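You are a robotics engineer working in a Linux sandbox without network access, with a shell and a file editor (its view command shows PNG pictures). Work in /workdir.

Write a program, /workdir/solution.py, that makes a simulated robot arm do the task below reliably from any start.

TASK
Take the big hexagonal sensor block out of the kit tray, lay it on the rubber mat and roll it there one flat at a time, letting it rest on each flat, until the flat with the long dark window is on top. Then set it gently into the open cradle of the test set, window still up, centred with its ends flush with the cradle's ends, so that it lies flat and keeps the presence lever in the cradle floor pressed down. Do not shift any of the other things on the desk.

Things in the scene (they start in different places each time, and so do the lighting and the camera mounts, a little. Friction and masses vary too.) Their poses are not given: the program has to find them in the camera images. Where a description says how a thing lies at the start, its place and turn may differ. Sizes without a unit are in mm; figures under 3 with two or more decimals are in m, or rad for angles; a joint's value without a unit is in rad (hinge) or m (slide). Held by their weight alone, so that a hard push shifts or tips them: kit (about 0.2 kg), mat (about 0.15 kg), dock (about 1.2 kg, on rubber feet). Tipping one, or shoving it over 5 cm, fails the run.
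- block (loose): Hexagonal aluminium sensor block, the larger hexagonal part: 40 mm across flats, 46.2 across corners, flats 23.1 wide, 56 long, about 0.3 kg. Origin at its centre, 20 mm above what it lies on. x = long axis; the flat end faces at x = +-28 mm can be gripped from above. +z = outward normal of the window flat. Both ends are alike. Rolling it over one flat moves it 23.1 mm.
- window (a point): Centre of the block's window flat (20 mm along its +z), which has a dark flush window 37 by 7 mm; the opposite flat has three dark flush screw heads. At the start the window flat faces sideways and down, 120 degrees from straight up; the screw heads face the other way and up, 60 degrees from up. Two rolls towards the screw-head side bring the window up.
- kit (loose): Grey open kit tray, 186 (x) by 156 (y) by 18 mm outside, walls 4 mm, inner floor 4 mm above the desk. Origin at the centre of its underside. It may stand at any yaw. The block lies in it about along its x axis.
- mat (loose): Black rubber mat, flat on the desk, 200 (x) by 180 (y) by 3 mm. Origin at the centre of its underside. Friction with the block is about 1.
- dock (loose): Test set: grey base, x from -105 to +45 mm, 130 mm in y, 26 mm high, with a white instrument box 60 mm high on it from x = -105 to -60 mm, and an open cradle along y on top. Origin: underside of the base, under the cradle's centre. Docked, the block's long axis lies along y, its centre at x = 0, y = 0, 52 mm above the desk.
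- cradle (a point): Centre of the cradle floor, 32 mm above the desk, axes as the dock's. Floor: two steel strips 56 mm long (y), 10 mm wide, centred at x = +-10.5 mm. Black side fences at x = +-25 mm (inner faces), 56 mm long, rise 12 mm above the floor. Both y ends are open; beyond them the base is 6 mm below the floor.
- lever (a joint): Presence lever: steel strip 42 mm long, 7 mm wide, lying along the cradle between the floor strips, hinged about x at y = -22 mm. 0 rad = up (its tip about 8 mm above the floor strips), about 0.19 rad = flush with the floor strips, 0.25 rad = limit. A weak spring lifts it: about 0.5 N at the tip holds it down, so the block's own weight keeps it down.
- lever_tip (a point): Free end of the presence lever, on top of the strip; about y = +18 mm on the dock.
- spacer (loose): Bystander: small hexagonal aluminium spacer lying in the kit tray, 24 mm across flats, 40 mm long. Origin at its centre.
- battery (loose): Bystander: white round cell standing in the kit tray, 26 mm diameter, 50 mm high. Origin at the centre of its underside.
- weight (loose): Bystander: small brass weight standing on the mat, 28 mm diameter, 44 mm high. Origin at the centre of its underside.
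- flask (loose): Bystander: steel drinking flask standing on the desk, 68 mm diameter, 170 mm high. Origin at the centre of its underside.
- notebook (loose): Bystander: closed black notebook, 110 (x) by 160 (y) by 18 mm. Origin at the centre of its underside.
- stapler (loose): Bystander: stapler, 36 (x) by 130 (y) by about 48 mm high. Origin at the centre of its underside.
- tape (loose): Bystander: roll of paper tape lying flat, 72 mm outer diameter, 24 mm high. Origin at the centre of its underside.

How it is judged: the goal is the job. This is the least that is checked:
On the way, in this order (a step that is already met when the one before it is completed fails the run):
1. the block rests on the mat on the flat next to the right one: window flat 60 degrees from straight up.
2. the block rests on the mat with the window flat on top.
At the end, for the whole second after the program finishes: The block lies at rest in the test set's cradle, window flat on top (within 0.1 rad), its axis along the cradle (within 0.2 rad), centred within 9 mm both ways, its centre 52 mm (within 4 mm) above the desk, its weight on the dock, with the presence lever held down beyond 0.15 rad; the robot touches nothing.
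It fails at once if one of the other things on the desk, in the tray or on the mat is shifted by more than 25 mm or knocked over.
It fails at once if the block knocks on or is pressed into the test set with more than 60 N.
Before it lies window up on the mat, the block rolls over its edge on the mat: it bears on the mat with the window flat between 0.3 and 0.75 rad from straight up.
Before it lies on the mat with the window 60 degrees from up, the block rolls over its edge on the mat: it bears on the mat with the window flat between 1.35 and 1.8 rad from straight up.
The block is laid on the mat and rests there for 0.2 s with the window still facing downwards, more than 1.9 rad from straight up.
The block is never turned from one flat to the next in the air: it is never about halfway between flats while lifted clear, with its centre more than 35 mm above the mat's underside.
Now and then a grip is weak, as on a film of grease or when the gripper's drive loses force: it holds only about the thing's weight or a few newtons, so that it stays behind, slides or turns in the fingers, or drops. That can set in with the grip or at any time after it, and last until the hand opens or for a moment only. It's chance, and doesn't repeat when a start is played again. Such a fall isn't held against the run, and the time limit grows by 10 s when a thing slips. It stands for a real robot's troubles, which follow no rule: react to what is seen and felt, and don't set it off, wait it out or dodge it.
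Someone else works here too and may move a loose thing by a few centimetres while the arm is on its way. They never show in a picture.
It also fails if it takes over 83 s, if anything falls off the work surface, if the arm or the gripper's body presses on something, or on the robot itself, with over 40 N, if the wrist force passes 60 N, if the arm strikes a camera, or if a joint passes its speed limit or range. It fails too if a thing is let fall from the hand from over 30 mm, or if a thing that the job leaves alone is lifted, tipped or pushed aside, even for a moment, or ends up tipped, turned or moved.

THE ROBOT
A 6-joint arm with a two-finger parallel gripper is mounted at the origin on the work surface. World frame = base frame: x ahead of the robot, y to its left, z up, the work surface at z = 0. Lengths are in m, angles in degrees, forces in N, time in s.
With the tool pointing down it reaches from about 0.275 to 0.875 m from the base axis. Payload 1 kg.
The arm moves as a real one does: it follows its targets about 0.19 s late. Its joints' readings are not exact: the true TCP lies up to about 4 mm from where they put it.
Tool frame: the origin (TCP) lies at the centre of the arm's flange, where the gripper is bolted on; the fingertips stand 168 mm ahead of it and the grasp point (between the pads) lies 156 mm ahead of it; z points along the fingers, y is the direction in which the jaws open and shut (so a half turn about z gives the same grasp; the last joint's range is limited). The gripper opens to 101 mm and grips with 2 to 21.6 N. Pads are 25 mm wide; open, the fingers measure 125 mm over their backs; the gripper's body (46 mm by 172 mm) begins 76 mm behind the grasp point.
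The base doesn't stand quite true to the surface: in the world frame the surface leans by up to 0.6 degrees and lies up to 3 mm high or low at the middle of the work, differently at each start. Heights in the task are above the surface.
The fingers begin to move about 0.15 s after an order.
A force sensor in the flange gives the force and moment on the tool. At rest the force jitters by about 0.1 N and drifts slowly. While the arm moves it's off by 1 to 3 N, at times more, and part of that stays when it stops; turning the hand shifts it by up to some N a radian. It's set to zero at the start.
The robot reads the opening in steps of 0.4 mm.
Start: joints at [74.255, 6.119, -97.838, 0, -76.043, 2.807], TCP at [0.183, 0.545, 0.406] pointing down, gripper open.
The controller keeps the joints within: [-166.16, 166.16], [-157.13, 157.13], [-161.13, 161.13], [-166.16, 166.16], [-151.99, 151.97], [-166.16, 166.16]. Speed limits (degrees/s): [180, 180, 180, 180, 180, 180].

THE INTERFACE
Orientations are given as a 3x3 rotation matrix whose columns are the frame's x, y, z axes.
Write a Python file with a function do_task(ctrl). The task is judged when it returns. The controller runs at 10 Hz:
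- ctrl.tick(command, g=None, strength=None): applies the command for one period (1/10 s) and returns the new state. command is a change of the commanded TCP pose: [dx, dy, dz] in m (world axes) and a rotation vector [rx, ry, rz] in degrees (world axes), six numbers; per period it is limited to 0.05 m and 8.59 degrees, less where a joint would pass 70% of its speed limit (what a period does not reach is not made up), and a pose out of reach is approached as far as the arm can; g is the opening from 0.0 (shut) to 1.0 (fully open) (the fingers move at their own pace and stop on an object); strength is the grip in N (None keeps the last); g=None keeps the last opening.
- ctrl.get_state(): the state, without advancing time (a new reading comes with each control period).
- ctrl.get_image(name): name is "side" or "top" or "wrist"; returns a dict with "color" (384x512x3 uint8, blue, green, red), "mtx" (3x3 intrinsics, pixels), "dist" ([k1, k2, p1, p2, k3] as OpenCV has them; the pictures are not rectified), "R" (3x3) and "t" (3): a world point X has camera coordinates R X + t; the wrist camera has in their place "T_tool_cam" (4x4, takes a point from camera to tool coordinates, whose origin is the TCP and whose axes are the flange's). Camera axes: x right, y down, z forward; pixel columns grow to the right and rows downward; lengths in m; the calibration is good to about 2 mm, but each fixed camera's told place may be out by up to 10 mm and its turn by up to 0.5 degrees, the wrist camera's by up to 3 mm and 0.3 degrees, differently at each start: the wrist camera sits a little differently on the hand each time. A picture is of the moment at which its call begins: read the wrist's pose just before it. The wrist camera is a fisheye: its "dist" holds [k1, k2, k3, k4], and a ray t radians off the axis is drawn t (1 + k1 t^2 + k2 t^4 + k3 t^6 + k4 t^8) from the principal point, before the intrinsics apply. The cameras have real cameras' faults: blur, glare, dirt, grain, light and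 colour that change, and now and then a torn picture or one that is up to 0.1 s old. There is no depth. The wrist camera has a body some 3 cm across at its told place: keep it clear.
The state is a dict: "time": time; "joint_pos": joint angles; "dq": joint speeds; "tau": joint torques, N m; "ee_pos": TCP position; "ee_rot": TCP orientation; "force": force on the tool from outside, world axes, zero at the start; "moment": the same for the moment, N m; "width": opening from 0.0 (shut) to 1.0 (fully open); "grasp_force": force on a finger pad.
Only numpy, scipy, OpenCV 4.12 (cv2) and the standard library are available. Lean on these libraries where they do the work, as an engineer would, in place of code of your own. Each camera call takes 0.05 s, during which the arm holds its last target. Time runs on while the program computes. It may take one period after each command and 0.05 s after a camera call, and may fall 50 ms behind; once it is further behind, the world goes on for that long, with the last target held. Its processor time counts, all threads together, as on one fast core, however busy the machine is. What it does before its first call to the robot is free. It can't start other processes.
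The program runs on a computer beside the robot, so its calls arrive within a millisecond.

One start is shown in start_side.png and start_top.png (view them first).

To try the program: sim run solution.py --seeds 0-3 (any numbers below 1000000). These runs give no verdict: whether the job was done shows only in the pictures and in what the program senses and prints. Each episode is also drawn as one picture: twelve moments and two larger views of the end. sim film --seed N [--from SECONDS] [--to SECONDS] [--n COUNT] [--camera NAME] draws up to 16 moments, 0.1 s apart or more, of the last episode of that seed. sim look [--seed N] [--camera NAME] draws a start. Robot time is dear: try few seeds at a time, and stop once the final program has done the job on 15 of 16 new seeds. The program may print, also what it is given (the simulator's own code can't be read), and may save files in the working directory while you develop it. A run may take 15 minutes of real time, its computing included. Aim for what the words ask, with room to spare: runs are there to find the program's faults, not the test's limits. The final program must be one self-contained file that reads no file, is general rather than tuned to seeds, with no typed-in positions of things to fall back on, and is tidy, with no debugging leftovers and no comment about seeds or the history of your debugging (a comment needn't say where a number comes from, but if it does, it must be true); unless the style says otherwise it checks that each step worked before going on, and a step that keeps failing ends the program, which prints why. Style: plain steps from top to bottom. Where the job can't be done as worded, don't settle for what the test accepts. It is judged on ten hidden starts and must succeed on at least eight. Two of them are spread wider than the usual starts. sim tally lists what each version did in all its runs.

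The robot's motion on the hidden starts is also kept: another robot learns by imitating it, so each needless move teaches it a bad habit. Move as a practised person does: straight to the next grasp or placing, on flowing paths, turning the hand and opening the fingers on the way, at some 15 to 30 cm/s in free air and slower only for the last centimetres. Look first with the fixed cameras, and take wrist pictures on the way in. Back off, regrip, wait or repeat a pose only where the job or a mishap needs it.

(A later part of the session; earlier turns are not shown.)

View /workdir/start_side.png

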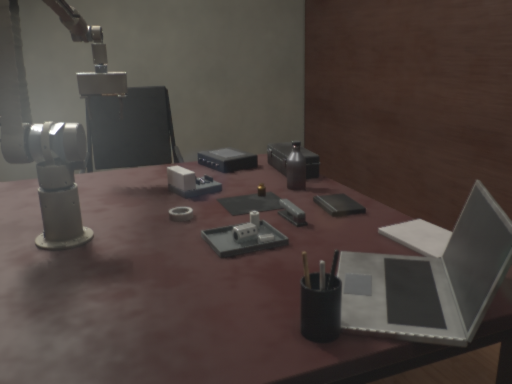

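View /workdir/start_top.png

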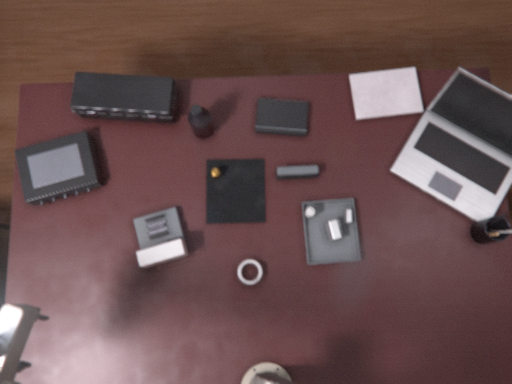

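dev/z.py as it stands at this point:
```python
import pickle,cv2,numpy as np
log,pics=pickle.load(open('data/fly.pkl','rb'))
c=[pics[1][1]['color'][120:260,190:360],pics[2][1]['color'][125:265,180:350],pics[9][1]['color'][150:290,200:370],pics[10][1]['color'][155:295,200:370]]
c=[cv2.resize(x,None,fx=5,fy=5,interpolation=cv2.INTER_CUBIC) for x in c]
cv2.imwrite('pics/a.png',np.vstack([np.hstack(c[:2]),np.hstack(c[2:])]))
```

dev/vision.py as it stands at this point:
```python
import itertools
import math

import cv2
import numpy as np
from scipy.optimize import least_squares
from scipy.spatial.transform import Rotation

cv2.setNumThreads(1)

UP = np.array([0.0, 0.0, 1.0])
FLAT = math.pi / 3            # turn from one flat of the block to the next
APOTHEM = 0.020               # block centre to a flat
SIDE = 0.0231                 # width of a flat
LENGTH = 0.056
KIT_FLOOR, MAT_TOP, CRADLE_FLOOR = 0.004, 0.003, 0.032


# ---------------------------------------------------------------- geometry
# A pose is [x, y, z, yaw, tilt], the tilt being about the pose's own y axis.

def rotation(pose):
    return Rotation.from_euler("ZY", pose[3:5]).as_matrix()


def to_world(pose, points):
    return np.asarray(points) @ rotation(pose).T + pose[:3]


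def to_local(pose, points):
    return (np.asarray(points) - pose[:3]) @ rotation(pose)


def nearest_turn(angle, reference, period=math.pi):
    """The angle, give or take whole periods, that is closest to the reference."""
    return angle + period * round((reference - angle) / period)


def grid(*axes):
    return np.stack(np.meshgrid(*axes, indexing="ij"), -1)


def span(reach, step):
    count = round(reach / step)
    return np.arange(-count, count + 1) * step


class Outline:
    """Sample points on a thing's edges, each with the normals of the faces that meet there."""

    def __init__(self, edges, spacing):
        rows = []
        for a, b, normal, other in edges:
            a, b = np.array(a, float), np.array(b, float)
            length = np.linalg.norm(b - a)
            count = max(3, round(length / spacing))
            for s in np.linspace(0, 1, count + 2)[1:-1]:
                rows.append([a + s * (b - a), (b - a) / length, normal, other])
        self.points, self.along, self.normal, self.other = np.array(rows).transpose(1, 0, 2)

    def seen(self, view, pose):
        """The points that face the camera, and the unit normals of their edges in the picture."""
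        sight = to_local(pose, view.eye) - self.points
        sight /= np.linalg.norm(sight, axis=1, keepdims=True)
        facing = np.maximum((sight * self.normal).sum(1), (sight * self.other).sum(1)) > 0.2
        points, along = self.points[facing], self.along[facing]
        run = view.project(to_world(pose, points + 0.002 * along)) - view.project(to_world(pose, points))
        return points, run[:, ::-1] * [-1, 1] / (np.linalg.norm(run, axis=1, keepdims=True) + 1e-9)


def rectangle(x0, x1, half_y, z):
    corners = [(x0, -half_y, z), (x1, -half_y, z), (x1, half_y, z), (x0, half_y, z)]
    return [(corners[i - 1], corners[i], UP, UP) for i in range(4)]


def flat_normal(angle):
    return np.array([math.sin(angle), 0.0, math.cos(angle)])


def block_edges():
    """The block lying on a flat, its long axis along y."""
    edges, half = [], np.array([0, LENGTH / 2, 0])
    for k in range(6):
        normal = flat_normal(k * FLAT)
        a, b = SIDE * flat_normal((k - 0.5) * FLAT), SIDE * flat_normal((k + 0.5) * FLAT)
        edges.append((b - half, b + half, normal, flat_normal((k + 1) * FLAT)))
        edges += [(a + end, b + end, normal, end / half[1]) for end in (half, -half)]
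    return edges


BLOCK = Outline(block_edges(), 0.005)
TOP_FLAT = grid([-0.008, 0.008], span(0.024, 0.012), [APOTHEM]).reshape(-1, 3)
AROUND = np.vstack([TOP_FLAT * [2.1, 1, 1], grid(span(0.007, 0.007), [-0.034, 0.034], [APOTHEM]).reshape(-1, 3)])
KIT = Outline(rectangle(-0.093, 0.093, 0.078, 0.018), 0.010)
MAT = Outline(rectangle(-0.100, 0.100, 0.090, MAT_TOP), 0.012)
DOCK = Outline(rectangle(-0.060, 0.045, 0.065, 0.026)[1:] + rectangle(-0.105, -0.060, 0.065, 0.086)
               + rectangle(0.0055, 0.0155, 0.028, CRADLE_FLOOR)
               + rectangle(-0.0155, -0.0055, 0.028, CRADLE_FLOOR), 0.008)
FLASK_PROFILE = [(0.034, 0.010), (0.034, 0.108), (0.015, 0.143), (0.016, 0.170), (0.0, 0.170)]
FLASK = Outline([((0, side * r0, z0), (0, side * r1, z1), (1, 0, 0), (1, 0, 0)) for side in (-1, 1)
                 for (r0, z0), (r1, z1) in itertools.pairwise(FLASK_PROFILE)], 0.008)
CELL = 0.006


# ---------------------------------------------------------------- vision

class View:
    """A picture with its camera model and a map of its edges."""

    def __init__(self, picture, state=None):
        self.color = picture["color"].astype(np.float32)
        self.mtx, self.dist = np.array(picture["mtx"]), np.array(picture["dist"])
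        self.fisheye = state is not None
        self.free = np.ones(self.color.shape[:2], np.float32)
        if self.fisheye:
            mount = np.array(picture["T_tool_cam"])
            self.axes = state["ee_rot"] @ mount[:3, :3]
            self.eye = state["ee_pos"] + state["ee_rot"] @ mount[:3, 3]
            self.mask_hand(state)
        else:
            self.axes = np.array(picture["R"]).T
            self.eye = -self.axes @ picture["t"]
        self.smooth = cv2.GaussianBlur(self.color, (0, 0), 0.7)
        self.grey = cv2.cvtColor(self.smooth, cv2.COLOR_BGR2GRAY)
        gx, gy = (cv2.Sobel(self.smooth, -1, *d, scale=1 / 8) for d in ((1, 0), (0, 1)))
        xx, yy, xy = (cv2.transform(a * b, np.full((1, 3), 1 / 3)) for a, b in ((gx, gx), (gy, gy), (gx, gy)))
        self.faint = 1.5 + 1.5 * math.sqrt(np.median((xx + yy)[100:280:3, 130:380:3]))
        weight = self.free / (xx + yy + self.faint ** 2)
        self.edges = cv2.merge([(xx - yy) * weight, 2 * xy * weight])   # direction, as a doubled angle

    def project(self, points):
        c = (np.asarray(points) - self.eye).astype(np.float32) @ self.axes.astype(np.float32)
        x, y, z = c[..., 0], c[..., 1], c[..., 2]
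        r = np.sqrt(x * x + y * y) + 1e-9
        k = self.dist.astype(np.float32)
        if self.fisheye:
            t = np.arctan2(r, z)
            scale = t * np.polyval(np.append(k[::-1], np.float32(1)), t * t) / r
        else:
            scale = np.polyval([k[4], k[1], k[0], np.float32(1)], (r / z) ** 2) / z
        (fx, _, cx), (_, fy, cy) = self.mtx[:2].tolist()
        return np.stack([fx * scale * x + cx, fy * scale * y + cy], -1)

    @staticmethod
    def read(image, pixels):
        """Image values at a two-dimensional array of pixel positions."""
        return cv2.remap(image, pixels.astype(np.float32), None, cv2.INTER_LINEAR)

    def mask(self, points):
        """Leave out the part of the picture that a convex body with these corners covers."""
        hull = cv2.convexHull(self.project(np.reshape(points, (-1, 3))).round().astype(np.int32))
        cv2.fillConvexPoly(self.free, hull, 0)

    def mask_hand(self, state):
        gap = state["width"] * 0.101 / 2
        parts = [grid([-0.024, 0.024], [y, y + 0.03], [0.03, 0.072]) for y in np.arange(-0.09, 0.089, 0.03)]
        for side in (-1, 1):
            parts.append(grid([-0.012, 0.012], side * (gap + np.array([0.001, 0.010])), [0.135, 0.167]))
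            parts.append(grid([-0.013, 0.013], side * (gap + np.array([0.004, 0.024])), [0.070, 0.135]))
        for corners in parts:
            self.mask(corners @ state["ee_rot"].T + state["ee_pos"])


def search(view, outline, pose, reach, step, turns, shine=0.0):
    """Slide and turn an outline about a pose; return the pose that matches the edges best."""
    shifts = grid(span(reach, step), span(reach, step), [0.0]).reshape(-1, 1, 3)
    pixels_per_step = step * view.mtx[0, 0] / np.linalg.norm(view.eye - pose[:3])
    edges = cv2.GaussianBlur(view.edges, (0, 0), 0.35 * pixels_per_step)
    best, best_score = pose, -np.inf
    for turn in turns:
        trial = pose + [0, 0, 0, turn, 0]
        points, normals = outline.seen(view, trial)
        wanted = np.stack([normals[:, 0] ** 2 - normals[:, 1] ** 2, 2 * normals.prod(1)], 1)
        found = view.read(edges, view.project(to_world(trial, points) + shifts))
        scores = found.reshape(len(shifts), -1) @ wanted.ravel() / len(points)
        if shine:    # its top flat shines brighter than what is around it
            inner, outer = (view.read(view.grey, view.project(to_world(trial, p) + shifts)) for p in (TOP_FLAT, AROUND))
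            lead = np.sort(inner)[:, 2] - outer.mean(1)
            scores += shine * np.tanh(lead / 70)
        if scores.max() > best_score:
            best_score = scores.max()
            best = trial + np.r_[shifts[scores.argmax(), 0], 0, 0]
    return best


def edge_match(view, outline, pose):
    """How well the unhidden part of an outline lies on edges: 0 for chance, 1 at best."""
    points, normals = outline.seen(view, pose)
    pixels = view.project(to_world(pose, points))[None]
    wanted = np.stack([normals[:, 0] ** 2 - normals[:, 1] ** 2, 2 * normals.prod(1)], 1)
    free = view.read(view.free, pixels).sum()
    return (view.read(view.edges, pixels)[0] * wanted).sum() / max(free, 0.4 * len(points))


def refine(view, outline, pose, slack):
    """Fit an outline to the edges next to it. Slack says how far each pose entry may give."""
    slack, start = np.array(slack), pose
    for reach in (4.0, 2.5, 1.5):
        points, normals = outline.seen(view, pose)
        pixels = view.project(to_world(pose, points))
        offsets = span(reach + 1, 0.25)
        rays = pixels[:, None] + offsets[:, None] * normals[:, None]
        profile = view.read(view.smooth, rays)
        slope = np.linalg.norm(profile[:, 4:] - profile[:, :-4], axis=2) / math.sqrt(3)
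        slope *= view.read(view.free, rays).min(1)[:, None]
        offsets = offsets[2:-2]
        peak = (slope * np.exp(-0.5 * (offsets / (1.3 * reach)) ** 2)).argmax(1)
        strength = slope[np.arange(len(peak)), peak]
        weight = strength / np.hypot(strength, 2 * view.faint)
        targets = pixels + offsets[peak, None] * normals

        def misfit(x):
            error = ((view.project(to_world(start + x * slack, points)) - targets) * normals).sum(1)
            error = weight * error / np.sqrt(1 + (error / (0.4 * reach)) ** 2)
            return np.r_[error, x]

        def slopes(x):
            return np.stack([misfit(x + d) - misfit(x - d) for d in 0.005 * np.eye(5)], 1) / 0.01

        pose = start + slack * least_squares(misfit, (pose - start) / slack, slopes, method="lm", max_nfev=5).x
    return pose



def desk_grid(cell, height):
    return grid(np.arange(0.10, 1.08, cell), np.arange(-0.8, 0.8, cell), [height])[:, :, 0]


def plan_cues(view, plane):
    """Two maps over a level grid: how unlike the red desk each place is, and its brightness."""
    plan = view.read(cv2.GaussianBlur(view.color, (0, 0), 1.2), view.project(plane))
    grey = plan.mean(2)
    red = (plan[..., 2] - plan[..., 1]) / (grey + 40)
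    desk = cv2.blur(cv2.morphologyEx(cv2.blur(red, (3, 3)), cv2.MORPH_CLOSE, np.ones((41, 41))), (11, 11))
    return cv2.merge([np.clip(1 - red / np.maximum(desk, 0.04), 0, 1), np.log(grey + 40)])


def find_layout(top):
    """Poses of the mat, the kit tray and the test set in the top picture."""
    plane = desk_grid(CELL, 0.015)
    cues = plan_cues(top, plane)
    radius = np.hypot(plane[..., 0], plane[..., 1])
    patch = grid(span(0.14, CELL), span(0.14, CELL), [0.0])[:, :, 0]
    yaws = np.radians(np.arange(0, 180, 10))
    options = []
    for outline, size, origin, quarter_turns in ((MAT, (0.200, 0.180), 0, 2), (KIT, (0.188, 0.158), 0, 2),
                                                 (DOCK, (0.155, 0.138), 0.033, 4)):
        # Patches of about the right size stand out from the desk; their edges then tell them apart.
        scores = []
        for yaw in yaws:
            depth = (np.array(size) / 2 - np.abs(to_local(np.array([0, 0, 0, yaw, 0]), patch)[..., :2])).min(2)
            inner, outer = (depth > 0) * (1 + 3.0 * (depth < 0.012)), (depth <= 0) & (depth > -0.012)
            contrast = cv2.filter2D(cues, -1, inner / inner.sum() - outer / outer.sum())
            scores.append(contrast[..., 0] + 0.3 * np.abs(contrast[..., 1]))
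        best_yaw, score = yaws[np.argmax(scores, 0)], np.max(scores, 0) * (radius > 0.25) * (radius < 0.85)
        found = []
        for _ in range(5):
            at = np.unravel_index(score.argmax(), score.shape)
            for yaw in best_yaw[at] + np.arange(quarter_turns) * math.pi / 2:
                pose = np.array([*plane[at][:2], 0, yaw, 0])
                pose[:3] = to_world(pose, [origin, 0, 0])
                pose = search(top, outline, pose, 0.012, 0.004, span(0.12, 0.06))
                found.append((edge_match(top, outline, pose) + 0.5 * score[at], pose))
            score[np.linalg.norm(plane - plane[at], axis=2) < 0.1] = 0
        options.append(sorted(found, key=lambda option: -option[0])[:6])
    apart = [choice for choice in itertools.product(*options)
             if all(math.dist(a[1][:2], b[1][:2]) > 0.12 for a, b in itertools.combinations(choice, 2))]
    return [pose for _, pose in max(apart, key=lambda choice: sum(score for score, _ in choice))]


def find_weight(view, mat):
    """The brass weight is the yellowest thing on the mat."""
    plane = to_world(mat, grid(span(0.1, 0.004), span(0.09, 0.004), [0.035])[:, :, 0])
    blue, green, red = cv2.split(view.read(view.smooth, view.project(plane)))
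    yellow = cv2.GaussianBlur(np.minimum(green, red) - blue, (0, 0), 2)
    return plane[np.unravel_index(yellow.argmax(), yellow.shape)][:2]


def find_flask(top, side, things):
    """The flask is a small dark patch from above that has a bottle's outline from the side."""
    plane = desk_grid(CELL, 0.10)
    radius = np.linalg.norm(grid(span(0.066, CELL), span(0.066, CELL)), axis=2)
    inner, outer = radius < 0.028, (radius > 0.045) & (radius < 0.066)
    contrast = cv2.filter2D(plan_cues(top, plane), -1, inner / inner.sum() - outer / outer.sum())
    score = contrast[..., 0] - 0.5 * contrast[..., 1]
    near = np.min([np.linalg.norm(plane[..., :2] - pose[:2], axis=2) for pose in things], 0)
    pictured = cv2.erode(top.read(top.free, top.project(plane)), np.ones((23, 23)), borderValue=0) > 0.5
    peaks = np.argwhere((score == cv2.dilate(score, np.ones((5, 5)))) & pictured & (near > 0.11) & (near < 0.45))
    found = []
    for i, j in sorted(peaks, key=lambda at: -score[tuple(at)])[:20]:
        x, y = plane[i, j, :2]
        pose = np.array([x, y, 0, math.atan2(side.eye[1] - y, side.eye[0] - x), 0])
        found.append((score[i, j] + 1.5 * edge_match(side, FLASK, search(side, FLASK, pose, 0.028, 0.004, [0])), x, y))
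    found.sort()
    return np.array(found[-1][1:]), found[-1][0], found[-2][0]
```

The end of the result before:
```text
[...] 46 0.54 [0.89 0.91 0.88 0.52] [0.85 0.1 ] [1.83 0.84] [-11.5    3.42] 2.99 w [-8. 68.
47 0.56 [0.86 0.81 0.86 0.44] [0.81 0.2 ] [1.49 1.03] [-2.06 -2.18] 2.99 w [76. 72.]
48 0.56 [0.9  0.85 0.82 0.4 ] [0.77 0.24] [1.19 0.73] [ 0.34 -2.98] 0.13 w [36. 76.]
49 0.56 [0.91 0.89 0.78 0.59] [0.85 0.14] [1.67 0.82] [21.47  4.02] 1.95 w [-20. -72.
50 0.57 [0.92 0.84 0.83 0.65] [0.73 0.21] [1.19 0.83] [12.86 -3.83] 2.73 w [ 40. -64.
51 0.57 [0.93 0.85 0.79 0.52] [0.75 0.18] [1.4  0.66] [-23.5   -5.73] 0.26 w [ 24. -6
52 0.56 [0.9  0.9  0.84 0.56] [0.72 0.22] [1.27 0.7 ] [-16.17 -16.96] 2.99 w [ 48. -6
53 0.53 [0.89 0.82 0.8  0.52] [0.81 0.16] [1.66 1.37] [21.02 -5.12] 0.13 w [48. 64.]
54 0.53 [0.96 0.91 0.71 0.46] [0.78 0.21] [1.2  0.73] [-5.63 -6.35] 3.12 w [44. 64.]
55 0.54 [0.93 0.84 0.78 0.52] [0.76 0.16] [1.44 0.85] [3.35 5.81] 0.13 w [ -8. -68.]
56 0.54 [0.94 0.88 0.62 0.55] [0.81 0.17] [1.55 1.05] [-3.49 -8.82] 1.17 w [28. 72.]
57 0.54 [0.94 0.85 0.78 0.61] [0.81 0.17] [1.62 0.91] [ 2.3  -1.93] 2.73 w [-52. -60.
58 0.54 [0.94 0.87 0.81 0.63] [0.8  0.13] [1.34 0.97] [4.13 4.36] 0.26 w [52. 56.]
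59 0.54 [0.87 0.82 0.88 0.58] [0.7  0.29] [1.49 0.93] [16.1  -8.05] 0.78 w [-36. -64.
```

```bash
cd /workdir; cat > dev/t3.py <<'E'
import sys; sys.path.insert(0,'dev')
from vision import *
import pickle
log,pics=pickle.load(open('data/fly.pkl','rb'))
s,im=pics[2]; v=View(im,s); p=refine(v,BLOCK,np.array([.363,.329,.022,2.18,0]),[.01,.01,.01,.1,1e-4]); print(p)
o=[]
for k in(-1,0,1):
    g=grid(span(.0115,.0002),span(.03,.0002),[.02])[:,:,0]; o.append(v.read(v.color,v.project(to_world(p+[0,0,0,0,k*FLAT],g))))
for a in (o[0],o[2]): print(a[52:64].mean((0,2))[::5].round())
E
python3 dev/t3.py
```

```text
[3.61558918e-01 3.28176879e-01 2.04363008e-02 2.17921387e+00
 2.94810759e-08]
[108. 122. 135. 141. 141. 141. 141. 141. 137. 116.  91.  83.  79.  78.
  80.  91. 123. 145. 145. 143. 142. 140. 139. 138. 137. 135. 129. 117.
  96.  78.  68.  66.  66.  70.  85.  98. 104. 104. 102. 100.  99.  98.
  98.  97.  97.  94.  86.  75.  68.  66.  67.  72.  81.  91.  98.  99.
  98.  96.  91.  85.  82.]
[106. 109. 111. 111. 111. 111. 111. 111. 111. 111. 110. 110. 110. 110.
 110. 109. 109. 109. 109. 108. 108. 108. 107. 107. 107. 106. 106. 106.
 106. 106. 106. 106. 107. 107. 108. 108. 109. 110. 111. 111. 111. 111.
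 110. 109. 108. 108. 107. 105. 104. 103. 102. 101.  99.  99.  98.  97.
  99. 101. 106. 111. 116.]
```

```bash
cd /workdir; cat > solution.py <<'E'
"""Take the hexagonal sensor block from the kit tray, roll it window-up on the mat, and dock it.

Things are found by matching their edges: roughly in the fixed cameras, then finely in wrist
pictures taken on the way in. The block is always held by its end faces, so that tilting the hand
rolls it. It is set down and rolled under force control, and let go to rest on every flat.

A pose is [x, y, z, yaw, tilt] in m and rad, the tilt being about the pose's own y axis. Hand and
block have the same axes: y along the block, z up at zero tilt. The wrist camera is on the +x side.
"""
import itertools
import math

import cv2
import numpy as np
from scipy.optimize import least_squares
from scipy.spatial.transform import Rotation

cv2.setNumThreads(1)

# The things
FLAT = math.pi / 3              # turn from one flat of the block to the next
APOTHEM = 0.020                 # from the block's axis to a flat
SIDE = 0.0231                   # width of a flat
LENGTH = 0.056
KIT_FLOOR, MAT_TOP, CRADLE_FLOOR = 0.004, 0.003, 0.032
MAT_HALF = np.array([0.100, 0.090])

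# The robot
START_TCP = np.array([0.183, 0.545, 0.406])
START_YAW = math.radians(74.255 - 2.807)    # first joint less last joint
GRIP_DEPTH = 0.161              # from the flange to the hand's origin, where the block's axis is held
FULL_OPENING = 0.101
OPENING = LENGTH + 0.014
STRENGTH = 20.0
CRUISE = 0.12                   # height of the hand's origin between places
TRIES = 5

UP = np.array([0.0, 0.0, 1.0])
CELL = 0.006                    # grid pitch for searching the whole desk


class Failure(Exception):
    """The job cannot go on."""


class Mishap(Exception):
    """A step went wrong and may be tried again."""


# ------------------------------------------------------------------------------------ geometry

def rotation(pose):
    return Rotation.from_euler("ZY", pose[3:5]).as_matrix()


def to_world(pose, points):
    return np.asarray(points) @ rotation(pose).T + pose[:3]


def to_local(pose, points):
    return (np.asarray(points) - pose[:3]) @ rotation(pose)


def moved(pose, x=0.0, y=0.0, z=0.0, yaw=0.0, tilt=0.0):
    """The pose shifted along its own axes, then turned."""
    return np.r_[to_world(pose, [x, y, z]), pose[3] + yaw, pose[4] + tilt]


def nearest_turn(angle, reference, period=math.pi):
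    """The angle, give or take whole periods, that is closest to the reference."""
    return angle + period * round((reference - angle) / period)


def grid(*axes):
    return np.stack(np.meshgrid(*axes, indexing="ij"), -1)


def level_grid(xs, ys, z):
    return grid(xs, ys, [z])[:, :, 0]


def span(reach, step):
    count = round(reach / step)
    return np.arange(-count, count + 1) * step


class Outline:
    """Sample points on a thing's edges, each with the normals of the two faces that meet there."""

    def __init__(self, edges, spacing):
        rows = []
        for a, b, normal, other in edges:
            a, b = np.array(a, float), np.array(b, float)
            length = np.linalg.norm(b - a)
            for s in np.linspace(0, 1, max(3, round(length / spacing)) + 2)[1:-1]:
                rows.append([a + s * (b - a), (b - a) / length, normal, other])
        self.points, self.along, self.normal, self.other = np.array(rows).transpose(1, 0, 2)

    def seen(self, view, pose):
        """The points that face the camera, and the unit normals of their edges in the picture."""
        sight = to_local(pose, view.eye) - self.points
        sight /= np.linalg.norm(sight, axis=1, keepdims=True)
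        facing = np.maximum((sight * self.normal).sum(1), (sight * self.other).sum(1)) > 0.2
        points, along = self.points[facing], self.along[facing]
        run = view.project(to_world(pose, points + 0.002 * along)) - view.project(to_world(pose, points))
        return points, run[:, ::-1] * [-1, 1] / (np.linalg.norm(run, axis=1, keepdims=True) + 1e-9)


def rectangle(x0, x1, half_y, z):
    corners = [(x0, -half_y, z), (x1, -half_y, z), (x1, half_y, z), (x0, half_y, z)]
    return [(corners[i - 1], corners[i], UP, UP) for i in range(4)]


def flat_normal(flat):
    return np.array([math.sin(flat * FLAT), 0.0, math.cos(flat * FLAT)])


def block_edges():
    edges, half = [], np.array([0, LENGTH / 2, 0])
    for flat in range(6):
        a, b = SIDE * flat_normal(flat - 0.5), SIDE * flat_normal(flat + 0.5)
        edges.append((b - half, b + half, flat_normal(flat), flat_normal(flat + 1)))
        edges += [(a + end, b + end, flat_normal(flat), end / half[1]) for end in (half, -half)]
    return edges


BLOCK = Outline(block_edges(), 0.005)
KIT = Outline(rectangle(-0.093, 0.093, 0.078, 0.018), 0.010)
MAT = Outline(rectangle(-MAT_HALF[0], MAT_HALF[0], MAT_HALF[1], MAT_TOP), 0.012)
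DOCK = Outline(rectangle(-0.060, 0.045, 0.065, 0.026)[1:]               # base
               + rectangle(-0.105, -0.060, 0.065, 0.086)                # instrument box
               + rectangle(0.0055, 0.0155, 0.028, CRADLE_FLOOR)         # floor strips
               + rectangle(-0.0155, -0.0055, 0.028, CRADLE_FLOOR), 0.008)
FLASK_PROFILE = [(0.034, 0.010), (0.034, 0.108), (0.015, 0.143), (0.016, 0.170), (0.0, 0.170)]
FLASK = Outline([((0, side * r0, z0), (0, side * r1, z1), (1, 0, 0), (1, 0, 0)) for side in (-1, 1)
                 for (r0, z0), (r1, z1) in itertools.pairwise(FLASK_PROFILE)], 0.008)
ON_TOP_FLAT = grid([-0.008, 0.008], span(0.024, 0.012), [APOTHEM]).reshape(-1, 3)
BESIDE_TOP_FLAT = np.vstack([ON_TOP_FLAT * [2.1, 1, 1],
                             grid(span(0.007, 0.007), [-0.034, 0.034], [APOTHEM]).reshape(-1, 3)])

# Balls (x, y, z, radius) that cover the fingers, the gripper's body and the wrist camera.
HAND_BALLS = np.array([(0, y, z, 0.014) for y in (-0.038, 0.038) for z in (0.005, 0.035, 0.065)]
                      + [(0, y, z, 0.030) for y in span(0.064, 0.032) for z in (0.105, 0.140)]
                      + [(0.076, 0, 0.142, 0.025)])


# -------------------------------------------------------------------------------------- vision

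class View:
    """A picture with its camera model and a map of its edges."""

    def __init__(self, picture, eye, axes, fisheye=False):
        self.eye, self.axes, self.fisheye = eye, axes, fisheye
        self.mtx, self.dist = np.array(picture["mtx"]), np.array(picture["dist"], np.float32)
        self.color = cv2.GaussianBlur(picture["color"].astype(np.float32), (0, 0), 0.7)
        self.grey = cv2.cvtColor(self.color, cv2.COLOR_BGR2GRAY)
        self.free = np.ones_like(self.grey)
        gx, gy = (cv2.Sobel(self.color, -1, *order, scale=1 / 8) for order in ((1, 0), (0, 1)))
        xx, yy, xy = (cv2.transform(a * b, np.full((1, 3), 1 / 3)) for a, b in ((gx, gx), (gy, gy), (gx, gy)))
        self.faint = 1.5 + 1.5 * math.sqrt(np.median((xx + yy)[100:280:3, 130:380:3]))   # an edge lost in grain
        weight = 1 / (xx + yy + self.faint ** 2)
        self.edges = cv2.merge([(xx - yy) * weight, 2 * xy * weight])    # direction, as a doubled angle

    def project(self, points):
        c = (np.asarray(points) - self.eye).astype(np.float32) @ self.axes.astype(np.float32)
        x, y, z = c[..., 0], c[..., 1], c[..., 2]
        r = np.sqrt(x * x + y * y) + 1e-9
        if self.fisheye:
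            t = np.arctan2(r, z)
            scale = t * np.polyval(np.append(self.dist[::-1], np.float32(1)), t * t) / r
        else:
            scale = np.polyval(np.append(self.dist[[4, 1, 0]], np.float32(1)), (r / z) ** 2) / z
        (fx, _, cx), (_, fy, cy) = self.mtx[:2].tolist()
        return np.stack([fx * scale * x + cx, fy * scale * y + cy], -1)

    def sample(self, image, points):
        """Image values at a two-dimensional array of world points."""
        return cv2.remap(image, self.project(points), None, cv2.INTER_LINEAR)

    def hide(self, corners):
        """Leave out the part of the picture that a convex body covers."""
        pixels = self.project(np.reshape(corners, (-1, 3))).round().astype(np.int32)
        cv2.fillConvexPoly(self.free, cv2.convexHull(pixels), 0)
        self.edges[self.free == 0] = 0


def doubled(normals):
    return np.stack([normals[:, 0] ** 2 - normals[:, 1] ** 2, 2 * normals.prod(1)], 1)


def search(view, outline, pose, reach, step, turns, shine=0.0):
    """Slide and turn an outline about a pose; return the pose that matches the edges best.

    With shine, a block also scores for a top flat that is brighter than what is around it.
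    """
    shifts = grid(span(reach, step), span(reach, step), [0.0]).reshape(-1, 1, 3)
    pixels_per_step = step * view.mtx[0, 0] / np.linalg.norm(view.eye - pose[:3])
    edges = cv2.GaussianBlur(view.edges, (0, 0), 0.35 * pixels_per_step)
    best, best_score = pose, -np.inf
    for turn in turns:
        trial = moved(pose, yaw=turn)
        points, normals = outline.seen(view, trial)
        found = view.sample(edges, to_world(trial, points) + shifts)
        scores = found.reshape(len(shifts), -1) @ doubled(normals).ravel() / max(len(points), 1)
        if shine:
            on, beside = (view.sample(view.grey, to_world(trial, p) + shifts) for p in (ON_TOP_FLAT, BESIDE_TOP_FLAT))
            scores += shine * np.tanh((np.sort(on)[:, 2] - beside.mean(1)) / 70)
        if scores.max() > best_score:
            best, best_score = trial + np.r_[shifts[scores.argmax(), 0], 0, 0], scores.max()
    return best


def edge_match(view, outline, pose):
    """How well the unhidden part of an outline lies on edges: 0 by chance, 1 at best."""
    points, normals = outline.seen(view, pose)
    points = to_world(pose, points)[None]
    unhidden = max(view.sample(view.free, points).sum(), 0.5 * len(normals))
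    return (view.sample(view.edges, points)[0] * doubled(normals)).sum() / unhidden


def refine(view, outline, pose, slack):
    """Fit an outline to the edges next to it. Slack is how readily each entry of the pose gives."""
    start, slack = pose, np.array(slack)
    for reach in (4.0, 2.5, 1.5):       # pixels
        points, normals = outline.seen(view, pose)
        pixels = view.project(to_world(pose, points))
        offsets = span(reach + 0.5, 0.25)
        rays = (pixels[:, None] + offsets[:, None] * normals[:, None]).astype(np.float32)
        profile, free = (cv2.remap(image, rays, None, cv2.INTER_LINEAR) for image in (view.color, view.free))
        slope = np.linalg.norm(profile[:, 4:] - profile[:, :-4], axis=2) * free.min(1)[:, None]
        offsets = offsets[2:-2]
        peak = (slope * np.exp(-0.5 * (offsets / (1.3 * reach)) ** 2)).argmax(1)
        strength = slope[np.arange(len(peak)), peak]
        weight = strength / np.hypot(strength, 3.5 * view.faint)
        targets = pixels + offsets[peak, None] * normals

        def misfit(x):
            error = ((view.project(to_world(start + x * slack, points)) - targets) * normals).sum(1)
            return np.r_[weight * error / np.sqrt(1 + (error / (0.4 * reach)) ** 2), x]

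        def slopes(x):
            return np.stack([misfit(x + d) - misfit(x - d) for d in 0.005 * np.eye(5)], 1) / 0.01

        pose = start + slack * least_squares(misfit, (pose - start) / slack, slopes, method="lm", max_nfev=5).x
    return pose


def window_votes(view, block):
    """Evidence, for each flat counted from the top towards +x, that it is the one with the window."""
    votes = np.zeros(6)
    for flat in range(6):
        face = moved(block, tilt=flat * FLAT)
        sight = to_local(face, view.eye) - APOTHEM * UP
        distance = np.linalg.norm(sight)
        clarity = np.clip(sight[2] / distance * (0.2 / distance) ** 2 * 2 - 0.4, 0, 1)
        points = to_world(face, level_grid(span(0.0075, 0.0015), np.arange(-11, 12) * 0.0023, APOTHEM))
        if clarity == 0 or view.sample(view.free, points)[5, 3:-3].min() < 1:
            continue
        shade = np.log(view.sample(view.grey, points) + 8)
        middle = shade[3:8].min(0)
        screws = np.median([(middle[i - 4 if i > 3 else 0] + middle[min(i + 4, 22)]) / 2 - middle[i - 1:i + 2].min()
                            for i in (3, 11, 19)])
        window = np.median(np.minimum(shade[0], shade[-1])[5:-5] - middle[5:-5])
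        votes[flat] += clarity * np.clip(window / 0.12 - 1, -1, 1)
        votes[flat - 3] += clarity * np.clip(screws / 0.08 - 1, -1, 1)
    return votes


def desk_cues(top, height):
    """A level grid over the desk, with two maps on it: unlikeness to the red desk, and brightness."""
    plane = level_grid(np.arange(0.10, 1.08, CELL), np.arange(-0.8, 0.8, CELL), height)
    plan = top.sample(cv2.GaussianBlur(top.color, (0, 0), 1.0), plane)
    grey = plan.mean(2)
    red = (plan[..., 2] - plan[..., 1]) / (grey + 40)
    desk = cv2.blur(cv2.morphologyEx(cv2.blur(red, (3, 3)), cv2.MORPH_CLOSE, np.ones((41, 41))), (11, 11))
    return plane, cv2.merge([np.clip(1 - red / np.maximum(desk, 0.04), 0, 1), np.log(grey + 40)])


def find_layout(top):
    """Poses of the mat, the kit tray and the test set."""
    plane, cues = desk_cues(top, 0.015)
    radius = np.hypot(plane[..., 0], plane[..., 1])
    patch = level_grid(span(0.14, CELL), span(0.14, CELL), 0.0)
    yaws = np.radians(np.arange(0, 180, 10))
    options = []
    for outline, size, origin, quarter_turns in ((MAT, (0.200, 0.180), 0, 2), (KIT, (0.188, 0.158), 0, 2),
                                                 (DOCK, (0.155, 0.138), 0.033, 4)):
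        # Patches of about the right size stand out from the desk; their edges then tell them apart.
        scores = []
        for yaw in yaws:
            depth = (np.array(size) / 2 - np.abs(to_local(np.array([0, 0, 0, yaw, 0]), patch)[..., :2])).min(2)
            inner, outer = (depth > 0) * (1 + 3.0 * (depth < 0.012)), (depth <= 0) & (depth > -0.012)
            contrast = cv2.filter2D(cues, -1, inner / inner.sum() - outer / outer.sum())
            scores.append(contrast[..., 0] + 0.3 * np.abs(contrast[..., 1]))
        best_yaw, score = yaws[np.argmax(scores, 0)], np.max(scores, 0) * (radius > 0.25) * (radius < 0.88)
        found = []
        for _ in range(5):
            at = np.unravel_index(score.argmax(), score.shape)
            for yaw in best_yaw[at] + np.arange(quarter_turns) * math.pi / 2:
                pose = moved(np.array([*plane[at][:2], 0, yaw, 0]), x=origin)
                pose = search(top, outline, pose, 0.012, 0.004, span(0.12, 0.06))
                found.append((edge_match(top, outline, pose) + 0.5 * score[at], pose))
            score[np.linalg.norm(plane - plane[at], axis=2) < 0.1] = 0
        options.append(sorted(found, key=lambda option: -option[0])[:6])
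    apart = [choice for choice in itertools.product(*options) if min(score for score, _ in choice) > 0.5
             and all(math.dist(a[1][:2], b[1][:2]) > 0.12 for a, b in itertools.combinations(choice, 2))]
    if not apart:
        raise Failure("the mat, the kit tray and the test set are not all to be seen")
    return [pose for _, pose in max(apart, key=lambda choice: sum(score for score, _ in choice))]


def find_weight(top, mat):
    """Where on the mat the brass weight stands: it is the yellowest thing there."""
    spots = level_grid(span(MAT_HALF[0], 0.004), span(MAT_HALF[1], 0.004), 0.035)
    blue, green, red = cv2.split(top.sample(top.color, to_world(mat, spots)))
    yellow = cv2.GaussianBlur(np.minimum(green, red) - blue, (0, 0), 2)
    return spots[np.unravel_index(yellow.argmax(), yellow.shape)]


def find_flasks(top, side, layout):
    """Places where the flask may be: a small dark patch from above, a bottle's outline from the side."""
    plane, cues = desk_cues(top, 0.10)
    radius = np.linalg.norm(grid(span(0.066, CELL), span(0.066, CELL)), axis=2)
    inner, outer = radius < 0.028, (radius > 0.045) & (radius < 0.066)
    score = cv2.filter2D(cues, -1, inner / inner.sum() - outer / outer.sum()) @ [1, -0.5]
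    distance = np.min([np.linalg.norm(plane[..., :2] - pose[:2], axis=2) for pose in layout], 0)
    pictured = cv2.erode(top.sample(top.free, plane), np.ones(radius.shape), borderValue=0) > 0.5
    peaks = (score == cv2.dilate(score, np.ones((5, 5)))) & pictured & (distance > 0.115) & (distance < 0.45)
    found = []
    for i, j in sorted(np.argwhere(peaks), key=lambda at: -score[tuple(at)])[:20]:
        x, y = plane[i, j, :2]
        facing = np.array([x, y, 0, math.atan2(side.eye[1] - y, side.eye[0] - x), 0])
        outline = edge_match(side, FLASK, search(side, FLASK, facing, 0.028, 0.004, [0]))
        found.append((score[i, j] + 1.5 * outline, plane[i, j, :2]))
    best = max(likeness for likeness, _ in found)
    return [place for likeness, place in found if likeness > best - 0.2]


class Tracked:
    """A loose thing's pose, kept up to date from wrist pictures."""

    def __init__(self, outline, pose):
        self.outline = outline
        self.expect(pose)

    def expect(self, pose):
        self.pose, self.sightings, self.sure = pose, [], False

    def update(self, view):
        """Look for the thing near its last pose; return where this picture shows it, if it does."""
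        is_block = self.outline is BLOCK
        rough = search(view, self.outline, self.pose, 0.048, 0.004, span(0.4, 0.1 if is_block else 0.08),
                       0.3 * is_block)
        if self.sure and edge_match(view, self.outline, self.pose) > edge_match(view, self.outline, rough):
            rough = self.pose
        pose = refine(view, self.outline, rough, [0.01, 0.01, 0.002 if is_block else 0.005, 0.1, 1e-4])
        self.match = edge_match(view, self.outline, pose)
        if self.match < 0.45:
            return None
        # The median of three is not led astray by one torn or stale picture.
        self.sightings = self.sightings[-2:] + [pose]
        self.pose = np.median(self.sightings, 0)
        self.sure = len(self.sightings) > 1 and all(math.dist(seen[:2], self.pose[:2]) < 0.003
                                                    for seen in self.sightings[-2:])
        return pose


# ----------------------------------------------------------------------------------------- arm

class Arm:
    """Motion, grip and cameras, in terms of hand poses."""

    FLIP = np.diag([1.0, -1.0, -1.0])       # between hand axes and tool axes

    def __init__(self, ctrl):
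        self.ctrl = ctrl
        self.state = ctrl.get_state()
        self.target = np.r_[START_TCP - GRIP_DEPTH * UP, START_YAW, 0]
        self.velocity = np.zeros(5)
        self.opening = OPENING
        self.camera_shift = 0.0             # correction of the wrist camera's place along hand y

    @property
    def pose(self):
        axes = self.state["ee_rot"] @ self.FLIP
        yaw, tilt, _ = Rotation.from_matrix(axes).as_euler("ZYX")
        return np.r_[self.state["ee_pos"] - GRIP_DEPTH * axes[:, 2],
                     nearest_turn(yaw, self.target[3], 2 * math.pi), tilt]

    @property
    def width(self):
        return self.state["width"] * FULL_OPENING

    @property
    def force(self):
        return np.array(self.state["force"])

    def step(self, target):
        """Command a hand pose for one period."""
        shift = to_world(target, GRIP_DEPTH * UP) - to_world(self.target, GRIP_DEPTH * UP)
        turn = Rotation.from_matrix(rotation(target) @ rotation(self.target).T).as_rotvec(degrees=True)
        self.state = self.ctrl.tick(np.r_[shift, turn], g=self.opening / FULL_OPENING, strength=STRENGTH)
        self.target = target

    def hold(self):
        self.velocity[:] = 0
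        self.step(self.target)

    def steer(self, goal, ceiling, dt):
        """One period of a rounded path to the goal: up to the ceiling, across, and down from above."""
        error = goal - self.target
        gap = max(0.0, math.hypot(*error[:2]) + 0.04 * abs(error[3]) - 0.004)
        height = min(goal[2] + math.sqrt(0.32 * gap), max(ceiling, goal[2]))
        clear = np.clip(1 - (height - self.target[2] - 0.010) / 0.035, 0, 1)
        error[2] = np.clip(self.target[2], height, min(goal[2] + math.sqrt(0.32 * gap), height + 0.3 * gap)) \
            - self.target[2]
        for part, top, push, brake in ((slice(0, 2), 0.28 * clear, 0.7, 0.35),
                                       (slice(2, 3), 0.22, 0.7, 0.4 if error[2] > 0 else 0.17),
                                       (slice(3, 4), 1.3 * clear, 3.0, 1.8), (slice(4, 5), 0.85, 2.5, 1.5)):
            left = np.linalg.norm(error[part]) + 1e-9
            change = error[part] / left * min(top, math.sqrt(2 * brake * left), left / 0.17) - self.velocity[part]
            self.velocity[part] += change * min(1, push * dt / (np.linalg.norm(change) + 1e-9))
        move = self.velocity * dt
        # The last joint has to make up for the swing of the first, and a period's turn is limited.
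        swing = (self.target[0] * move[1] - self.target[1] * move[0]) / (self.target[:2] @ self.target[:2])
        move[3] = np.clip(move[3], max(-0.135, swing - 0.18), min(0.135, swing + 0.18))
        move[4] = np.clip(move[4], -0.09, 0.09)
        self.step(self.target + move)

    def near(self, pose, goal, distance):
        return math.dist(pose[:3], goal[:3]) < distance and np.abs(pose[3:] - goal[3:]).max() < 10 * distance

    def fixed_view(self, name):
        pictures = [self.ctrl.get_image(name) for _ in range(3)]
        picture = dict(pictures[0], color=np.median([p["color"] for p in pictures], 0))
        axes = np.array(picture["R"]).T
        return View(picture, -axes @ picture["t"], axes)

    def wrist_view(self):
        self.state = self.ctrl.get_state()
        picture = self.ctrl.get_image("wrist")
        flange, axes, mount = self.state["ee_pos"], self.state["ee_rot"], np.array(picture["T_tool_cam"])
        view = View(picture, flange + axes @ (mount[:3, 3] - [0, self.camera_shift, 0]), axes @ mount[:3, :3], True)
        parts = [grid([-0.024, 0.024], [y, y + 0.06], [0.03, 0.072]) for y in (-0.09, -0.03, 0.03)]
        for side in (-1, 1):
            parts.append(grid([-0.012, 0.012], side * (self.width / 2 + np.array([0.001, 0.010])), [0.135, 0.167]))
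            parts.append(grid([-0.013, 0.013], side * (self.width / 2 + np.array([0.004, 0.024])), [0.070, 0.135]))
        for corners in parts:
            view.hide(corners @ axes.T + flange)
        return view


# ----------------------------------------------------------------------------------------- job

class Job:
    """What is known of the desk, and the moves that the steps are made of."""

    def __init__(self, ctrl):
        self.arm = Arm(ctrl)
        top, side = self.arm.fixed_view("top"), self.arm.fixed_view("side")
        mat, self.kit, dock = find_layout(top)
        self.weight = find_weight(top, mat)
        self.flasks = find_flasks(top, side, (mat, self.kit, dock))
        block = search(top, BLOCK, moved(self.kit, z=KIT_FLOOR + APOTHEM), 0.051, 0.003, span(1.56, 0.13), 1.0)
        self.mat, self.dock, self.block = Tracked(MAT, mat), Tracked(DOCK, dock), Tracked(BLOCK, block)
        self.votes = np.array([0, 0, 3.0, 0, 3.0, 0])       # at the start the window is two flats from the top
        self.held = None                                    # the block's (x, z, tilt) in the hand

    # What is known

    @property
    def window(self):
        """The window's flat, counted from the top: -2 to 3, positive towards the block's +x."""
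        return (int(self.votes.argmax()) + 2) % 6 - 2

    def obstacles(self):
        """Upright cylinders (x, y, radius, height) that the hand has to stay clear of."""
        box = [(*to_world(self.dock.pose, [-0.083, y, 0])[:2], 0.035, 0.088) for y in span(0.045, 0.045)]
        return np.array([(*to_world(self.mat.pose, self.weight)[:2], 0.020, 0.048)] + box
                        + [(*place, 0.042, 0.175) for place in self.flasks])

    def clearance(self, poses):
        """The least distance between the hand at any of these poses and an obstacle."""
        x, y, radius, height = self.obstacles().T
        balls = np.array([to_world(pose, HAND_BALLS[:, :3]) for pose in poses])[..., None]
        beside = np.hypot(balls[:, :, 0] - x, balls[:, :, 1] - y) - radius
        return (np.hypot(beside.clip(0), (balls[:, :, 2] - height).clip(0)) - HAND_BALLS[:, 3:]).min()

    def half_turns(self, pose, next_yaw):
        """The half turns to add to a pose's yaw so that the hand fits there and turns least."""
        def cost(turns):
            yaw = pose[3] + turns * math.pi
            beyond_range = abs(yaw - math.atan2(pose[1], pose[0])) > 2.6
            cramped = max(0.0, 0.02 - self.clearance([moved(pose, yaw=turns * math.pi)]))
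            return 100 * beyond_range + 400 * cramped + abs(yaw - self.arm.target[3]) + 0.7 * abs(yaw - next_yaw)
        return min(range(-4, 5), key=cost)

    def room_to_roll(self, block, rolls):
        """The least margin, to obstacles, to the mat's edge and to the arm's reach, for rolls towards +x."""
        rests = [moved(block, x=SIDE * n) for n in (0, rolls)]
        hands = [moved(rest, tilt=tilt) for rest in rests for tilt in (-FLAT / 2, FLAT / 2)]
        footprint = np.array([to_world(rest, grid([-0.02, 0.02], [-0.032, 0.032], [0])) for rest in rests])
        on_mat = (MAT_HALF - np.abs(to_local(self.mat.pose, footprint)[..., :2])).min()
        wrists = [math.hypot(*to_world(hand, 0.295 * UP)[:2]) for hand in hands]
        return min(self.clearance(hands), on_mat, min(wrists) - 0.24, 0.90 - max(wrists))

    def choose_spot(self, rolls):
        """A pose on the mat with room for the rolls that needs little turning of the hand."""
        dock_yaw = nearest_turn(self.dock.pose[3], 0)
        spots = to_world(self.mat.pose, grid(span(0.04, 0.02), span(0.03, 0.015), [MAT_TOP + APOTHEM]).reshape(-1, 3))
        options = [moved(np.r_[spot, yaw, 0], x=-SIDE * rolls / 2) for spot in spots
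                   for yaw in dock_yaw + span(1.2, 0.4)]

        def cost(pose):
            turning = abs(pose[3] - self.arm.target[3]) + 2 * abs(pose[3] - dock_yaw)
            return 0.004 * turning + 0.02 * math.dist(pose[:2], self.mat.pose[:2]) \
                - min(self.room_to_roll(pose, rolls), 0.035)
        return min(options, key=cost)

    def watch_block(self, view):
        pose = self.block.update(view)
        if pose is not None:
            self.votes += window_votes(view, pose)

    def watch_held(self, view):
        """Follow the block in the fingers, and leave it out of the picture."""
        hand = self.arm.pose
        x, z, tilt = self.held
        block = refine(view, BLOCK, moved(hand, x=x, z=z, tilt=tilt), [0.0006, 0.0006, 0.003, 1e-4, 0.05])
        self.held_match = edge_match(view, BLOCK, block)
        self.held_seen = np.r_[to_local(hand, block[:3])[::2], block[4] - hand[4]]
        view.hide(to_world(block, 1.1 * BLOCK.points))

    # Moves

    def fly(self, goal, watch=None, thing=None):
        """Fly to goal(), taking wrist pictures on the way in, until the thing's pose is sure."""
        arm = self.arm
        resting_force, dt = arm.force, 0.1
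        for period in range(120):
            left = math.dist(arm.target[:3], goal()[:3])
            dt = 0.1
            if watch and (left < 0.13 or left < 0.3 and period % 3 == 0):
                watch(arm.wrist_view())
                dt = 0.15
            aim = goal()
            if thing and not thing.sure:        # stay above a thing that has not been seen properly
                aim[2] = max(aim[2], min(arm.target[2], aim[2] + 0.045))
            elif arm.near(arm.target, aim, 0.0012):
                return
            arm.steer(aim, self.ceiling(aim), dt)
            if self.held is not None and arm.width < LENGTH - 0.006:
                raise Mishap("the block slipped out of the fingers")
            if np.linalg.norm(arm.force - resting_force) > 14:
                raise Mishap("the hand ran into something")
        raise Mishap("the hand did not get there")

    def ceiling(self, goal):
        """The height for the way to the goal: over the flask if that stands in the way."""
        way = np.linspace(self.arm.target[:2], goal[:2], 30)
        return 0.21 if any(np.linalg.norm(way - place, axis=1).min() < 0.095 for place in self.flasks) else CRUISE

    def grip(self, tilt):
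        """Bring the open fingers over the block's ends at a tilt of the hand, and close them."""
        arm = self.arm
        self.fly(lambda: moved(self.block.pose, tilt=tilt), self.watch_block, self.block)
        arm.hold()
        self.free_force = arm.force
        arm.opening = 0.0
        for _ in range(10):
            arm.hold()
            if arm.state["grasp_force"] > 0.6 * STRENGTH:
                break
        if abs(arm.width - LENGTH) > 0.004:
            raise Mishap("the fingers did not close on the block's ends")
        self.held = np.array([0, 0, -tilt])

    def release(self):
        """Open the fingers; the block comes to rest meanwhile."""
        arm = self.arm
        arm.opening, self.held = OPENING, None
        for _ in range(10):
            arm.hold()
            if arm.width > OPENING - 0.005:
                return
        raise Failure("the fingers do not open")

    def set_down(self, thing, place):
        """Carry the held block to place(), lower it until it bears there, and let go."""
        arm = self.arm

        def watch(view):
            self.watch_held(view)
            thing.update(view)

        self.fly(lambda: moved(place(), z=0.005), watch, thing)
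        arm.velocity[:] = 0
        forces = []
        while len(forces) < 3 or arm.force[2] < np.median(forces[:5]) + 3:
            forces.append(arm.force[2])
            if arm.target[2] < place()[2] - 0.010:
                raise Mishap("the block did not come to bear")
            arm.step(arm.target - [0, 0, 0.001, 0, 0])
        arm.target, lowered = arm.target, arm.target.copy()
        lowered[2] = arm.pose[2] - 0.0002
        arm.opening = OPENING
        arm.step(lowered)
        self.release()
        self.block.expect(np.r_[lowered[:4], 0])

    def roll(self, direction):
        """Roll the block over its edge towards its +x or -x, pressing it lightly on the mat."""
        arm = self.arm
        self.grip(-direction * FLAT / 2)
        start = np.r_[arm.target[:4], 0]
        edge = moved(start, x=direction * SIDE / 2, z=-APOTHEM)
        give = np.array([0, 0, -0.0005])
        for s in np.r_[np.linspace(0, 1, 19)[1:], 1]:
            turn = direction * FLAT * (1 - math.cos(math.pi * s)) / 2
            pose = moved(moved(edge, tilt=turn), x=-direction * SIDE / 2, z=APOTHEM, tilt=-direction * FLAT / 2)
            give = np.clip(give + 4e-5 * (arm.force - self.free_force - 3.5 * UP), -0.005, 0.005)
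            arm.step(pose + np.r_[give, 0, 0])
        self.release()
        self.block.expect(np.r_[arm.target[:4], 0])
        self.votes = np.roll(2.0 * (self.votes == self.votes.max()), direction)


def do_task(ctrl):
    job = Job(ctrl)
    turns = job.half_turns(job.block.pose, 0)
    job.block.expect(moved(job.block.pose, yaw=turns * math.pi))
    job.grip(0)
    direction = -np.sign(job.window)
    spot = job.choose_spot(2 * direction)
    local, yaw = to_local(job.mat.pose, spot[:3]), spot[3]
    job.set_down(job.mat, lambda: np.r_[to_world(job.mat.pose, local), yaw, 0])
    job.roll(direction)
    job.roll(direction)
    job.grip(0)
    turns = job.half_turns(job.dock.pose, 0)
    job.set_down(job.dock, lambda: moved(job.dock.pose, z=CRADLE_FLOOR + APOTHEM, yaw=turns * math.pi))
    up = moved(job.arm.target, z=0.07)
    job.fly(lambda: up.copy(), job.watch_block)
E
cat > dev/rec.py <<'E'
"""Development harness: runs solution.py and records everything it is given."""
import sys, pickle, time, traceback, hashlib, os, numpy as np, importlib.util
spec=importlib.util.spec_from_file_location('solution','/workdir/solution.py'); S=importlib.util.module_from_spec(spec); spec.loader.exec_module(S)
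FAULT=None
class Rec:
    def __init__(s,c): s.c=c; s.ev=[]; s.job=None; s.g=None; s.phase=''
    def get_state(s): return s.c.get_state()
    def tick(s,cmd,g=None,strength=None):
        if FAULT: g,strength=FAULT(s,g,strength)
        st=s.c.tick(cmd,g=g,strength=strength); s.ev.append(('tick',st,np.array(cmd),g,s.phase)); return st
    def get_image(s,n):
        st=s.c.get_state(); im=s.c.get_image(n); s.ev.append(('img',st,n,im,s.phase)); return im
def do_task(c):
    r=Rec(c); T=lambda: round(c.get_state()['time'],2)
    def wrap(cls,name,after):
        f=getattr(cls,name)
        def g(self,*a,**k):
            if cls is S.Job: r.job=self
            old=r.phase
            if after is None: r.phase=name; r.ev.append(('call',T(),name))
            try: out=f(self,*a,**k)
            finally: r.phase=old
            if after: after(self,out,a)
            return out
        setattr(cls,name,g); return cls,name,f
    nm={id(S.BLOCK):'BLOCK',id(S.MAT):'MAT',id(S.DOCK):'DOCK',id(S.KIT):'KIT'}
    undo=[wrap(S.Job,n,None) for n in('grip','release','set_down','roll','recover','fly') if hasattr(S.Job,n)]
    last={}
    f0=S.edge_match
    def em(v,o,p): last['m']=f0(v,o,p); last['p']=p; return last['m']
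    S.edge_match=em
    undo.append(wrap(S.Tracked,'update',lambda t,o,a:r.ev.append(('see',T(),nm[id(t.outline)],last['p'],last['m'],t.pose.copy(),t.sure,r.job.votes.copy(),r.job.arm.camera_shift))))
    undo.append(wrap(S.Job,'watch_held',lambda j,o,a:r.ev.append(('held',T(),last['p'],last['m'],j.arm.pose,j.held.copy(),j.arm.camera_shift))))
    try: S.do_task(r)
    except Exception: print(traceback.format_exc()[-900:])
    S.edge_match=f0
    for cls,n,f in undo: setattr(cls,n,f)
    tag=hashlib.md5(np.array(r.ev[0][3]['t']).round(5).tobytes()).hexdigest()[:4]
    print('log',tag,'end',T())
    for n in('wrist','top','side'): r.phase='end'; r.get_image(n)
    pickle.dump(r.ev,open('/workdir/data/run_%s.pkl'%tag,'wb'))
E
cat > dev/show.py <<'E'
import sys,pickle,numpy as np,cv2
sys.path.insert(0,'.'); import solution as S
np.set_printoptions(precision=1,suppress=True,linewidth=220)
U=np.array([1000,1000,1000,57.3,57.3])
def hand(st):
    a=S.Arm.__new__(S.Arm); a.state=st; a.target=np.zeros(5); return a.pose
def view(st,im,shift=0):
    a=S.Arm.__new__(S.Arm); a.camera_shift=shift
    a.ctrl=type('C',(),dict(get_state=lambda s:st,get_image=lambda s,n:im))(); return a.wrist_view()
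if __name__=='__main__':
  ev=pickle.load(open('data/run_%s.pkl'%sys.argv[1],'rb')); t0,t1=map(float,sys.argv[2:4]); mode=sys.argv[4] if len(sys.argv)>4 else 'ts'
  tiles=[]
  for e in ev:
    t=e[1]['time'] if isinstance(e[1],dict) else e[1]
    if e[0]=='img': cur=e
    if not t0<=t<=t1: continue
    if e[0]=='tick' and 't' in mode: print('%.2f'%t,e[4],hand(e[1])*U,'F',e[1]['force'],'w %.1f g %.1f'%(e[1]['width']*101,e[1]['grasp_force']))
    if e[0]=='call': print('==',e[1:])
    if e[0]=='see' and 's' in mode: print('      ',t,e[2],e[3]*U,'m %.2f'%e[4],e[6],e[7] if e[2]=='BLOCK' else '')
    if e[0]=='held' and 's' in mode: print('      ',t,'held',S.to_local(e[4],e[2][:3])*1000,round((e[2][4]-e[4][4])*57.3,1),'m %.2f'%e[3],e[5]*[1000,1000,57.3])
    if e[0] in('see','held'):
        if not tiles or tiles[-1][0] is not cur: tiles.append([cur,[],e[-1]])
        tiles[-1][1].append((getattr(S,e[2]),e[3]) if e[0]=='see' else (S.BLOCK,e[2]))
  if tiles:
    out=[]
    for i in np.unique(np.linspace(0,len(tiles)-1,24).round().astype(int)):
        cur,fits,sh=tiles[i]; v=view(cur[1],cur[3],sh); c=cv2.resize(cur[3]['color'],None,fx=2,fy=2,interpolation=2)
        for o,p in fits:
            for u in v.project(S.to_world(p,o.seen(v,p)[0])): cv2.circle(c,tuple((u*2+.5).round().astype(int)),0,(0,0,255),-1)
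        c=c[260:600,360:700].copy(); cv2.putText(c,'%.2f'%cur[1]['time'],(3,15),0,.5,(0,255,255)); out.append(c)
    out+=[out[0]*0]*(-len(out)%6)
    cv2.imwrite('pics/a.png',np.vstack([np.hstack(out[k:k+6]) for k in range(0,len(out),6)]))
E
sim run dev/rec.py --seeds 2
```

```text
seed 2: ran (24.99 s, 0.59 s of it while the program computed)
  peaks (forces smoothed over 0.04 s; joint_speed as a share of its limit): {'wrist_N': 9.07, 'joint_speed': 0.53}; upsets: ['dock was moved 19 mm at 19.6 s']
  printed:
    log 4b3a end 23.49
seed 2 drawn, picture: /workdir/pics/film_62_2.png
1 run
```

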